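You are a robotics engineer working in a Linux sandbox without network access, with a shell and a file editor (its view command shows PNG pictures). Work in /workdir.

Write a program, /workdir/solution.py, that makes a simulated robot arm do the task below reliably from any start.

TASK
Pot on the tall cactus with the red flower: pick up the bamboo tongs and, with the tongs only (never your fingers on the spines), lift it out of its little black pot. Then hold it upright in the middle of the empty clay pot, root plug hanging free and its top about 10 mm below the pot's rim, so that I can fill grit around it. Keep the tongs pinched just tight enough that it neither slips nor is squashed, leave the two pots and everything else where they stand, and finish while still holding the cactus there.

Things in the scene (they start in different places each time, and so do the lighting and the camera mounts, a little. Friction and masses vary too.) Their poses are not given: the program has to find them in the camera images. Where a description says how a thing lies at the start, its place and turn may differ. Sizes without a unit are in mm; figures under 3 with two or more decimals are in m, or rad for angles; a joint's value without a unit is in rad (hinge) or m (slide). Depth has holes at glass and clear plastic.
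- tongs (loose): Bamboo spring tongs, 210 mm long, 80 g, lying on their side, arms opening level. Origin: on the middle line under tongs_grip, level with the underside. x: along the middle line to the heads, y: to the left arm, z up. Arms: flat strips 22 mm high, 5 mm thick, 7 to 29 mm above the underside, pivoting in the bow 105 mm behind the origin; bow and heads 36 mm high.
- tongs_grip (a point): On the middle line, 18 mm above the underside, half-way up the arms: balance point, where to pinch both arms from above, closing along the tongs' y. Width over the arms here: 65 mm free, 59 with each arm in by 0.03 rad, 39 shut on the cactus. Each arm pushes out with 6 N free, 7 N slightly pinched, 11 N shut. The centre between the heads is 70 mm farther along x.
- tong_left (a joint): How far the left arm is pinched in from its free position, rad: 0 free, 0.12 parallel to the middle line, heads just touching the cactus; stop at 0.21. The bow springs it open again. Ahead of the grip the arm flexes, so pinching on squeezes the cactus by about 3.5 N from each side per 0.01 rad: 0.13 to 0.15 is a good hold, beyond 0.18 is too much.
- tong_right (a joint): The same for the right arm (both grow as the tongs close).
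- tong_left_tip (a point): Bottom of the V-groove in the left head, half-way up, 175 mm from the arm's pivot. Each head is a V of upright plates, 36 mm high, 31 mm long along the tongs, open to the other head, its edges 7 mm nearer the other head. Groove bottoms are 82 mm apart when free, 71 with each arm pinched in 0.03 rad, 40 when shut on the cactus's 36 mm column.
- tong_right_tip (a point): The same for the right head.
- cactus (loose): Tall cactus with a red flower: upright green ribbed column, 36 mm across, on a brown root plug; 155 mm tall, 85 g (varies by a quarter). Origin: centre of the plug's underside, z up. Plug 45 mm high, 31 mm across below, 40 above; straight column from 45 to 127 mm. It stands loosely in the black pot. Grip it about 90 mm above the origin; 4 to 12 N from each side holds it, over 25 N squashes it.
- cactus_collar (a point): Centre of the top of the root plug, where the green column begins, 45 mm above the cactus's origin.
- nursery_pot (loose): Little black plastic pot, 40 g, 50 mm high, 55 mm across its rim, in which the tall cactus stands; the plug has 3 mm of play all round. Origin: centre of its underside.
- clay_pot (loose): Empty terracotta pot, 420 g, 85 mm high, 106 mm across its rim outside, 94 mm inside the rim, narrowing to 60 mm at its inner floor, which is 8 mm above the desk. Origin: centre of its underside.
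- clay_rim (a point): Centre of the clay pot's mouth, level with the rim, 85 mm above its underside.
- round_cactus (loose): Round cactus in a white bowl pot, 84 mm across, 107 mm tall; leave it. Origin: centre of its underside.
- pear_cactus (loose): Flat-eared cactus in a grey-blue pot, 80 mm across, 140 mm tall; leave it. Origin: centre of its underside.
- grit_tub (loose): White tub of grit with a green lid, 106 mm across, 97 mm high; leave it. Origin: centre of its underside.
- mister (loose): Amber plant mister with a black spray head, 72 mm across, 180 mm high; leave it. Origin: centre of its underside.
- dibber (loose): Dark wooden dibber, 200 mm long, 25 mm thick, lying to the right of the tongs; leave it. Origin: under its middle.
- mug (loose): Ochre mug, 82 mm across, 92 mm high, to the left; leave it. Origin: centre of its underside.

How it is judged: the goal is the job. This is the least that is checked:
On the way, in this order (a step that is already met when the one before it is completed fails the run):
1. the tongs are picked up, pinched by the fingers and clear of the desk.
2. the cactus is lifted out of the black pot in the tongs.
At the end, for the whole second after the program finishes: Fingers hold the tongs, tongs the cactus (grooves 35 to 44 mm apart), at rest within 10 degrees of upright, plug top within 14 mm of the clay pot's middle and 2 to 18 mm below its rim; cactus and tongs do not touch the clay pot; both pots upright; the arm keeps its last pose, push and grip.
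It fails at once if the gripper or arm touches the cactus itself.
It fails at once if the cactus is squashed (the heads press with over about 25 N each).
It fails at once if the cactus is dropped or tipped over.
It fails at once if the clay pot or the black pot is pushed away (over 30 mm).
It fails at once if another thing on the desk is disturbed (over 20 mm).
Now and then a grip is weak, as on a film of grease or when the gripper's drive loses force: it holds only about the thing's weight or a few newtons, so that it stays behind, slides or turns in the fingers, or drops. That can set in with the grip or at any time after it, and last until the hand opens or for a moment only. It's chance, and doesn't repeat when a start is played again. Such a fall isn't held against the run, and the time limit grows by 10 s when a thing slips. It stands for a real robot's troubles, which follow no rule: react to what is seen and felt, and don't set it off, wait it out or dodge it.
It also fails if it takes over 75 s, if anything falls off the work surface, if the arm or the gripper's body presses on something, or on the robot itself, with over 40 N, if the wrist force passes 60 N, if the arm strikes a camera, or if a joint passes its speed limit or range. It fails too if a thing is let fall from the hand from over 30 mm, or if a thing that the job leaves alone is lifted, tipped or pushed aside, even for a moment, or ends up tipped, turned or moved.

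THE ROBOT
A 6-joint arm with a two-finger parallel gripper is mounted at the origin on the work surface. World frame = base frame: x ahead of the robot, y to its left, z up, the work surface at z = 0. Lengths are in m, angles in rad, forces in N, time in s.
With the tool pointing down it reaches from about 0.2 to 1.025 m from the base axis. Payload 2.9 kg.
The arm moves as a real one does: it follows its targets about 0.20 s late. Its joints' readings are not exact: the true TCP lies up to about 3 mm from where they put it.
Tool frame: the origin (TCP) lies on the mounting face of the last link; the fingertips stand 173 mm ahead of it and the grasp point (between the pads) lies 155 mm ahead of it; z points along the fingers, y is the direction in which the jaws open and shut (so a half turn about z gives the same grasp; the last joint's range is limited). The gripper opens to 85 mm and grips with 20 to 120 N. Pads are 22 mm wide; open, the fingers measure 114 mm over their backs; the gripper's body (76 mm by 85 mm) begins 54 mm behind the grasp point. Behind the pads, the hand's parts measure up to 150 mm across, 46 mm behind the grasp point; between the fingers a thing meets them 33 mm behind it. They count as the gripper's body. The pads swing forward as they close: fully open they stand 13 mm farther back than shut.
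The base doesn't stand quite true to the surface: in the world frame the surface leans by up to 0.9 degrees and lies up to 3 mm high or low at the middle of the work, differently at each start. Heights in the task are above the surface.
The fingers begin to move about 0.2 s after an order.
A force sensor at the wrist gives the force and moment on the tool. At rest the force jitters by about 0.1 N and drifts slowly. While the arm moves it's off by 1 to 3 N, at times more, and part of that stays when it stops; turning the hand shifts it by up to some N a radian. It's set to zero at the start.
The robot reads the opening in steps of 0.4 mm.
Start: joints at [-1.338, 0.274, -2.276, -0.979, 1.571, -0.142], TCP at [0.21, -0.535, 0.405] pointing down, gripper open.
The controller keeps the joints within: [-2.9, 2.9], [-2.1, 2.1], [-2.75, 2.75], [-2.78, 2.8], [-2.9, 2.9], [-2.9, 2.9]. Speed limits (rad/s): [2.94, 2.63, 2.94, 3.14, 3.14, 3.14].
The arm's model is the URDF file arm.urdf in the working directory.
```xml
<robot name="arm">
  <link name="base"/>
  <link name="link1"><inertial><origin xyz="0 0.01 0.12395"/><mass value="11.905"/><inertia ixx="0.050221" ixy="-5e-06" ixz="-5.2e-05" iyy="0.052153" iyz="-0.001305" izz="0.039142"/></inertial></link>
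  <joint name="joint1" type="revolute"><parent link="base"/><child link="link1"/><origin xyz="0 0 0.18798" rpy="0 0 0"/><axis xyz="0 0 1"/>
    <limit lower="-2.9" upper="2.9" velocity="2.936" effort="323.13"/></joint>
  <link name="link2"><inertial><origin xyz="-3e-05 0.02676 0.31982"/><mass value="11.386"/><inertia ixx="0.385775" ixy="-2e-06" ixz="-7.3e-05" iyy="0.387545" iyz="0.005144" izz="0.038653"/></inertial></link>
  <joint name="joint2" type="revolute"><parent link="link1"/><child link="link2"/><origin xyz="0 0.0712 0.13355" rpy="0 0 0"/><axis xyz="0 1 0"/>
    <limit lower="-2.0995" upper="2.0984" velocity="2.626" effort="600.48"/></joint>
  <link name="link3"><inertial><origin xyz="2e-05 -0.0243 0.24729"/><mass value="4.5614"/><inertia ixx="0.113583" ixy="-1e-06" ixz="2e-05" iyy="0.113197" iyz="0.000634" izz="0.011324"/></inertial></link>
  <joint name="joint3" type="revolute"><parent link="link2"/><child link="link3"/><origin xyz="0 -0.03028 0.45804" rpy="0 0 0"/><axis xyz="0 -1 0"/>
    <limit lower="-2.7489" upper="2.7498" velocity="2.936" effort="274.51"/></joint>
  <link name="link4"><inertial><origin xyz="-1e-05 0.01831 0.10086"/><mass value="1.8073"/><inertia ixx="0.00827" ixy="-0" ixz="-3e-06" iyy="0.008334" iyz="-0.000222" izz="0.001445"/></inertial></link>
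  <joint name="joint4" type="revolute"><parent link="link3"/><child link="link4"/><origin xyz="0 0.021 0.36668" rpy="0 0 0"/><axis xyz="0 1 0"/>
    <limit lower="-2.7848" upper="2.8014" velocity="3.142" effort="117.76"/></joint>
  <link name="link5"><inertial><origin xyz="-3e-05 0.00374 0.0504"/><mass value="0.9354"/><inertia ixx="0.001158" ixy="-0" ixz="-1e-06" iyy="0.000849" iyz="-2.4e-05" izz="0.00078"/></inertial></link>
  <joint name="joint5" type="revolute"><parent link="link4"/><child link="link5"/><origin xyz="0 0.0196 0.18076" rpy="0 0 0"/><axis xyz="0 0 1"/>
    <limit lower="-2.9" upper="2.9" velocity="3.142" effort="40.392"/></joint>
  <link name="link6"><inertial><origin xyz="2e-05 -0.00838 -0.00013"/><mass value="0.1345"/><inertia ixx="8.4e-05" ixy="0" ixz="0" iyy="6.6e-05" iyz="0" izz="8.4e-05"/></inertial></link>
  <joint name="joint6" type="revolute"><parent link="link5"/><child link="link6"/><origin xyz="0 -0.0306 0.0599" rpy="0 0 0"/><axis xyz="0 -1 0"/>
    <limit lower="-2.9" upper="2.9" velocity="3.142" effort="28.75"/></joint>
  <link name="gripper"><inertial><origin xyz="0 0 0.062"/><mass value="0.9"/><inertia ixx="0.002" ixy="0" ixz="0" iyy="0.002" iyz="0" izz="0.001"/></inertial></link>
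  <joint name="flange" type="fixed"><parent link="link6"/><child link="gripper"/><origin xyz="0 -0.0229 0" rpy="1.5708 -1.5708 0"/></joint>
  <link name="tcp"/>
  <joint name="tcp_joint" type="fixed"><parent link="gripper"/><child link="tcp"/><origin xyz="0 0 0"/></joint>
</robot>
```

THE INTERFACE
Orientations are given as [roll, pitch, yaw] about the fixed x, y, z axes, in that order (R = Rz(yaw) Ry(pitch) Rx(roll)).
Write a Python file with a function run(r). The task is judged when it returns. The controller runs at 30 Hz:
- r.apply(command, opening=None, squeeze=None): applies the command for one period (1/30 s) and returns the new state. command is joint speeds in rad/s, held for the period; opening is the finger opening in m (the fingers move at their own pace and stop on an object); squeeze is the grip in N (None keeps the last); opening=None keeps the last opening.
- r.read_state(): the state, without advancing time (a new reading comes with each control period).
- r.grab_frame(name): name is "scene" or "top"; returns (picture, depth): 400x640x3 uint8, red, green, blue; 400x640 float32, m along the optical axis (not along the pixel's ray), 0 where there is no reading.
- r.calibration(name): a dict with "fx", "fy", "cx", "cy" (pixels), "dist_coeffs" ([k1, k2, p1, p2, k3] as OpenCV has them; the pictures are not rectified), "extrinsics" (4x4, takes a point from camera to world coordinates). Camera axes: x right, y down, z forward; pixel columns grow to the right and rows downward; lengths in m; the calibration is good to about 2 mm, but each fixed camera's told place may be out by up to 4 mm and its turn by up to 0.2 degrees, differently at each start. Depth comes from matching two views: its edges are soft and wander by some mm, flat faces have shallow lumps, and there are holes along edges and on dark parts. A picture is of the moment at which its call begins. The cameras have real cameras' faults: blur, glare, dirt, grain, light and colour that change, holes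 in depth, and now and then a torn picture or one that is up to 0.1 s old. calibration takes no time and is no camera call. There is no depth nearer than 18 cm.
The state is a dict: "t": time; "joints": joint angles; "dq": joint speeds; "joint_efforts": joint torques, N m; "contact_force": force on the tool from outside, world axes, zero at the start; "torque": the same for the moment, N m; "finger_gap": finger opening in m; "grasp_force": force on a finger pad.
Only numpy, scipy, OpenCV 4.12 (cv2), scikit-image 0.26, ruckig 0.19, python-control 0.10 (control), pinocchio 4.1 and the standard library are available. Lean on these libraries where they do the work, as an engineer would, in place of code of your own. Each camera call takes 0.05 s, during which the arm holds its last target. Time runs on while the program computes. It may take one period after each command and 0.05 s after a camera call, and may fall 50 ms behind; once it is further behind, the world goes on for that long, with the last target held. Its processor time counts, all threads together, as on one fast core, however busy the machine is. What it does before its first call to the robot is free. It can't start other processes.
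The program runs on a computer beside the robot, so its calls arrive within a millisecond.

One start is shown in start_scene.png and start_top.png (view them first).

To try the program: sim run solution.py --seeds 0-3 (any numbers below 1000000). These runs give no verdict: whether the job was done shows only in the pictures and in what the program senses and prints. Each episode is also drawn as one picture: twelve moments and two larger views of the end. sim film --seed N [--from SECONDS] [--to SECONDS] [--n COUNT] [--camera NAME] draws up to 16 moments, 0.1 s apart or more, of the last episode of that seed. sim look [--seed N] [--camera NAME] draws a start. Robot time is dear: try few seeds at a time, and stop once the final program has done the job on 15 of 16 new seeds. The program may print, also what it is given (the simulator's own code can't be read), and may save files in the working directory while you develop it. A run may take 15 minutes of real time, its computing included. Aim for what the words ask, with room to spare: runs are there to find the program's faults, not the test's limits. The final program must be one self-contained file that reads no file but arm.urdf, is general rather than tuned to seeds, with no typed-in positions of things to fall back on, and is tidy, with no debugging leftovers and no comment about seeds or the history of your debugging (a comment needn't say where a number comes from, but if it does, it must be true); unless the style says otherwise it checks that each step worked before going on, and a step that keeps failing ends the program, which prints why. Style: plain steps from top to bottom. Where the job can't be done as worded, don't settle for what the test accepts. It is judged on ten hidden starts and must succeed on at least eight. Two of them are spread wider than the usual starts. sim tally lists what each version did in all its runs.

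View /workdir/start_scene.png

View /workdir/start_top.png

```bash
cd /workdir; ls -la; sim --help; sim run --help; sim look --help; sim film --help; nproc; python3 -V
```

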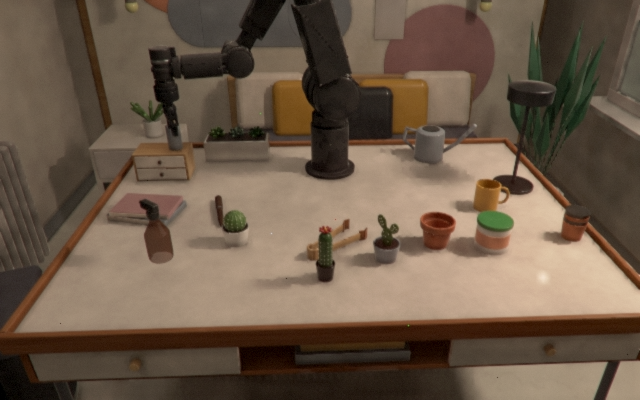

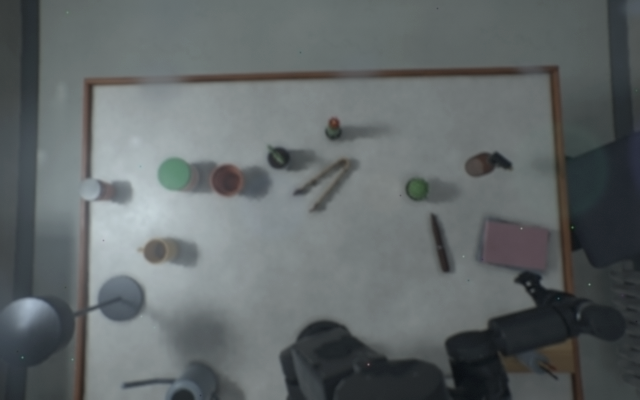

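```text
total 560
drwxr-xr-x  3 agent agent   4096 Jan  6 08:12 .
drwxr-xr-x 23 root  root    4096 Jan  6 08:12 ..
-rw-r--r--  1 agent agent   3054 Jan  1  1970 arm.urdf
drwxr-xr-x  2 agent agent   4096 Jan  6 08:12 pics
-rw-r--r--  1 agent agent 325072 Jan  1  1970 start_scene.png
-rw-r--r--  1 agent agent 228754 Jan  1  1970 start_top.png
usage: sim [-h] {run,look,film,tally} ...

positional arguments:
  {run,look,film,tally}

options:
  -h, --help            show this help message and exit
usage: sim run [-h] [--seeds SEEDS] [--film] program

positional arguments:
  program

options:
  -h, --help     show this help message and exit
  --seeds SEEDS
  --film
usage: sim look [-h] [--seed SEED] [--camera CAMERA]

options:
  -h, --help       show this help message and exit
  --seed SEED
  --camera CAMERA
usage: sim film [-h] [--seed SEED] [--from START] [--to STOP] [--n N]
                [--camera CAMERA]

options:
  -h, --help       show this help message and exit
  --seed SEED
  --from START
  --to STOP
  --n N
  --camera CAMERA
4
Python 3.13.15
```

```bash
cd /workdir; mkdir -p dev data; cat > dev/cap.py <<'E'
import numpy as np, pickle, os, glob
def run(r):
    d={'state':r.read_state()}
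    for n in('scene','top'):
        d[n]={'cal':r.calibration(n),'f':[]}
    for i in range(8):
        for n in('scene','top'):
            d[n]['f'].append(r.grab_frame(n))
    k=len(glob.glob('data/cap*.pkl'))
    import hashlib
    h=hashlib.md5(np.array(d['top']['cal']['extrinsics']).tobytes()).hexdigest()[:6]
    pickle.dump(d,open(f'data/cap_{h}.pkl','wb'))
    print(h,r.read_state())
    print(d['scene']['cal'],d['top']['cal'])
E
time sim run dev/cap.py --seeds 0-3; ls data pics; sim tally
```

```text
seed 0: ran (2.1 s)
  peaks (forces smoothed over 0.04 s; joint_speed as a share of its limit): {'wrist_N': 0.02, 'joint_speed': 0.0}
  printed:
    3c7118 {'t': 0.8, 'joints': array([-1.33829655,  0.27429254, -2.27619334, -0.97846762,  1.57079824,
           -0.1422983 ]), 'dq': array([-0.00020223, -0.00190666, -0.00011593,  0.00098783, -0.00059457,
           -0.00035612]), 'joint_efforts': array([-1.66363583e-01, -3.95511774e+01,  3.17994161e+01, -9.70718898e+00,
           -2.35586579e-03, -4.24790868e-03]), 'contact_force': array([-0.16349415,  0.04248786,  0.24979699]), 'torque': array([-0.00251137, -0.00795266,  0.00566387]), 'grasp_force': 0.0, 'finger_gap': 0.08523900000000001}
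    {'fx': 504.2222222222223, 'fy': 504.2222222222223, 'cx': 333.5, 'cy': 211.38888888888889, 'dist_coeffs': array([-0.0024,  0.    ,  0.    ,  0.    ,  0.    ]), 'extrinsics': array([[ 0.07325501,  0.50559501, -0.85965539,  1.82609912],
           [ 0.99722296, -0.02553571,  0.06995926, -0.10507607],
           [ 0.01341914, -0.86239296, -0.50606157,  0.86598619],
           [ 0.        ,  0.        ,  0.        ,  1.        ]])} {'fx': 363.35555555555555, 'fy': 363.35555555555555, 'cx': 319.5, 'cy': 199.5, 'dist_coeffs': array([-0.05,  0.06,  0.  ,  0.  ,  0.  ]), 'extrinsics': array([[-0.0059342 , -0.99764102,  0.06838989,  0.41622527],
           [-0.99996412,  0.00633364,  0.00562523, -0.01906548],
           [-0.00604511, -0.06835405, -0.99764281,  1.22929366],
           [ 0.        ,  0.        ,  0.        ,  1.        ]])}
seed 1: ran (2.1 s)
  peaks (forces smoothed over 0.04 s; joint_speed as a share of its limit): {'wrist_N': 0.03, 'joint_speed': 0.0}
  printed:
    ffddc0 {'t': 0.8, 'joints': array([-1.33830523,  0.27429574, -2.27619019, -0.97846983,  1.57079682,
           -0.14229836]), 'dq': array([-5.44025487e-04,  4.87679661e-05, -3.55971654e-04, -1.01294525e-04,
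            4.07664855e-04, -1.78208938e-04]), 'joint_efforts': array([ 4.91361644e-01, -3.98568084e+01,  2.00575861e+01, -6.34752532e+00,
            2.59178895e-03, -2.16885151e-03]), 'contact_force': array([0.06527538, 0.05265054, 0.00471717]), 'torque': array([0.00097106, 0.00119357, 0.00082684]), 'grasp_force': 0.0, 'finger_gap': 0.08523900000000001}
    {'fx': 504.2222222222223, 'fy': 504.2222222222223, 'cx': 333.5, 'cy': 211.38888888888889, 'dist_coeffs': array([-0.0024,  0.    ,  0.    ,  0.    ,  0.    ]), 'extrinsics': array([[ 0.09355382,  0.47822915, -0.87323797,  1.83839998],
           [ 0.99560551, -0.0412665 ,  0.08406398, -0.12142078],
           [ 0.00416638, -0.87726504, -0.47998822,  0.81285745],
           [ 0.        ,  0.        ,  0.        ,  1.        ]])} {'fx': 363.35555555555555, 'fy': 363.35555555555555, 'cx': 319.5, 'cy': 199.5, 'dist_coeffs': array([-0.05,  0.06,  0.  ,  0.  ,  0.  ]), 'extrinsics': array([[-2.05431451e-02, -9.97681719e-01,  6.48780972e-02,
             4.15523799e-01],
           [-9.99788186e-01,  2.04186837e-02, -2.58093823e-03,
             1.72566209e-03],
           [ 1.25022954e-03, -6.49173757e-02, -9.97889859e-01,
             1.25088007e+00],
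           [ 0.00000000e+00,  0.00000000e+00,  0.00000000e+00,
             1.00000000e+00]])}
seed 2: ran (2.1 s)
  peaks (forces smoothed over 0.04 s; joint_speed as a share of its limit): {'wrist_N': 0.03, 'joint_speed': 0.0}
  printed:
    54077f {'t': 0.8, 'joints': array([-1.33829412,  0.27429098, -2.27619359, -0.97846711,  1.57080307,
           -0.14229925]), 'dq': array([3.47290354e-04, 1.15612974e-03, 4.68192707e-04, 7.69625256e-05,
           4.04315394e-04, 6.36142923e-04]), 'joint_efforts': array([-3.30589457e-01, -3.94654885e+01,  2.02134705e+01, -6.33788202e+00,
           -3.65003996e-03, -2.88570715e-02]), 'contact_force': array([-0.13439677, -0.01814597,  0.12472775]), 'torque': array([0.00166761, 0.00600825, 0.00347228]), 'grasp_force': 0.0, 'finger_gap': 0.08523900000000001}
    {'fx': 504.2222222222223, 'fy': 504.2222222222223, 'cx': 333.5, 'cy': 211.38888888888889, 'dist_coeffs': array([-0.0024,  0.    ,  0.    ,  0.    ,  0.    ]), 'extrinsics': array([[ 0.07299873,  0.5014721 , -0.8620887 ,  1.84296636],
           [ 0.99725606, -0.04737115,  0.05688872, -0.10077945],
           [-0.01231003, -0.86387598, -0.50355412,  0.85331671],
           [ 0.        ,  0.        ,  0.        ,  1.        ]])} {'fx': 363.35555555555555, 'fy': 363.35555555555555, 'cx': 319.5, 'cy': 199.5, 'dist_coeffs': array([-0.05,  0.06,  0.  ,  0.  ,  0.  ]), 'extrinsics': array([[ 0.01244594, -0.99711537,  0.07487344,  0.40618958],
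           [-0.99979888, -0.0135871 , -0.01475122,  0.0050746 ],
           [ 0.01572599, -0.07467479, -0.99708393,  1.25397315],
           [ 0.        ,  0.        ,  0.        ,  1.        ]])}
seed 3: ran (2.1 s)
  peaks (forces smoothed over 0.04 s; joint_speed as a share of its limit): {'wrist_N': 0.02, 'joint_speed': 0.0}
  printed:
    a6e580 {'t': 0.8, 'joints': array([-1.33828913,  0.27429506, -2.27618749, -0.97846956,  1.5708019 ,
           -0.14230139]), 'dq': array([-0.00090497,  0.00044496,  0.00051166,  0.00087673,  0.00109516,
            0.00013929]), 'joint_efforts': array([-6.13580785e-01, -5.50525912e+01,  2.00128627e+01, -6.33050555e+00,
           -6.45481189e-03, -2.03711051e-02]), 'contact_force': array([ 0.05310755, -0.07478204, -0.03312291]), 'torque': array([-0.00310897,  0.00407425, -0.00051424]), 'grasp_force': 0.0, 'finger_gap': 0.08523900000000001}
    {'fx': 504.2222222222223, 'fy': 504.2222222222223, 'cx': 333.5, 'cy': 211.38888888888889, 'dist_coeffs': array([-0.0024,  0.    ,  0.    ,  0.    ,  0.    ]), 'extrinsics': array([[ 7.58384660e-02,  5.15488738e-01, -8.53533765e-01,
             1.83155919e+00],
           [ 9.97119807e-01, -3.98808766e-02,  6.45105047e-02,
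            -1.12908511e-01],
           [-7.85236144e-04, -8.55967801e-01, -5.17028535e-01,
             8.70664443e-01],
           [ 0.00000000e+00,  0.00000000e+00,  0.00000000e+00,
             1.00000000e+00]])} {'fx': 363.35555555555555, 'fy': 363.35555555555555, 'cx': 319.5, 'cy': 199.5, 'dist_coeffs': array([-0.05,  0.06,  0.  ,  0.  ,  0.  ]), 'extrinsics': array([[ 0.02351787, -0.99799383,  0.05878115,  0.40517289],
           [-0.99962544, -0.02265173,  0.01535819, -0.0034012 ],
           [-0.01399588, -0.05912032, -0.99815275,  1.25030726],
           [ 0.        ,  0.        ,  0.        ,  1.        ]])}
4 run
data:
cap_3c7118.pkl
cap_54077f.pkl
cap_a6e580.pkl
cap_ffddc0.pkl

pics:
version 1, dev/cap.py: 4 runs, on seeds 0-3; peak wrist force 0 N, highest fall 0 mm, largest shift of a thing to be left alone 0 mm
The program as it stands hasn't run.

real	0m28.612s
user	0m0.037s
sys	0m0.005s
```

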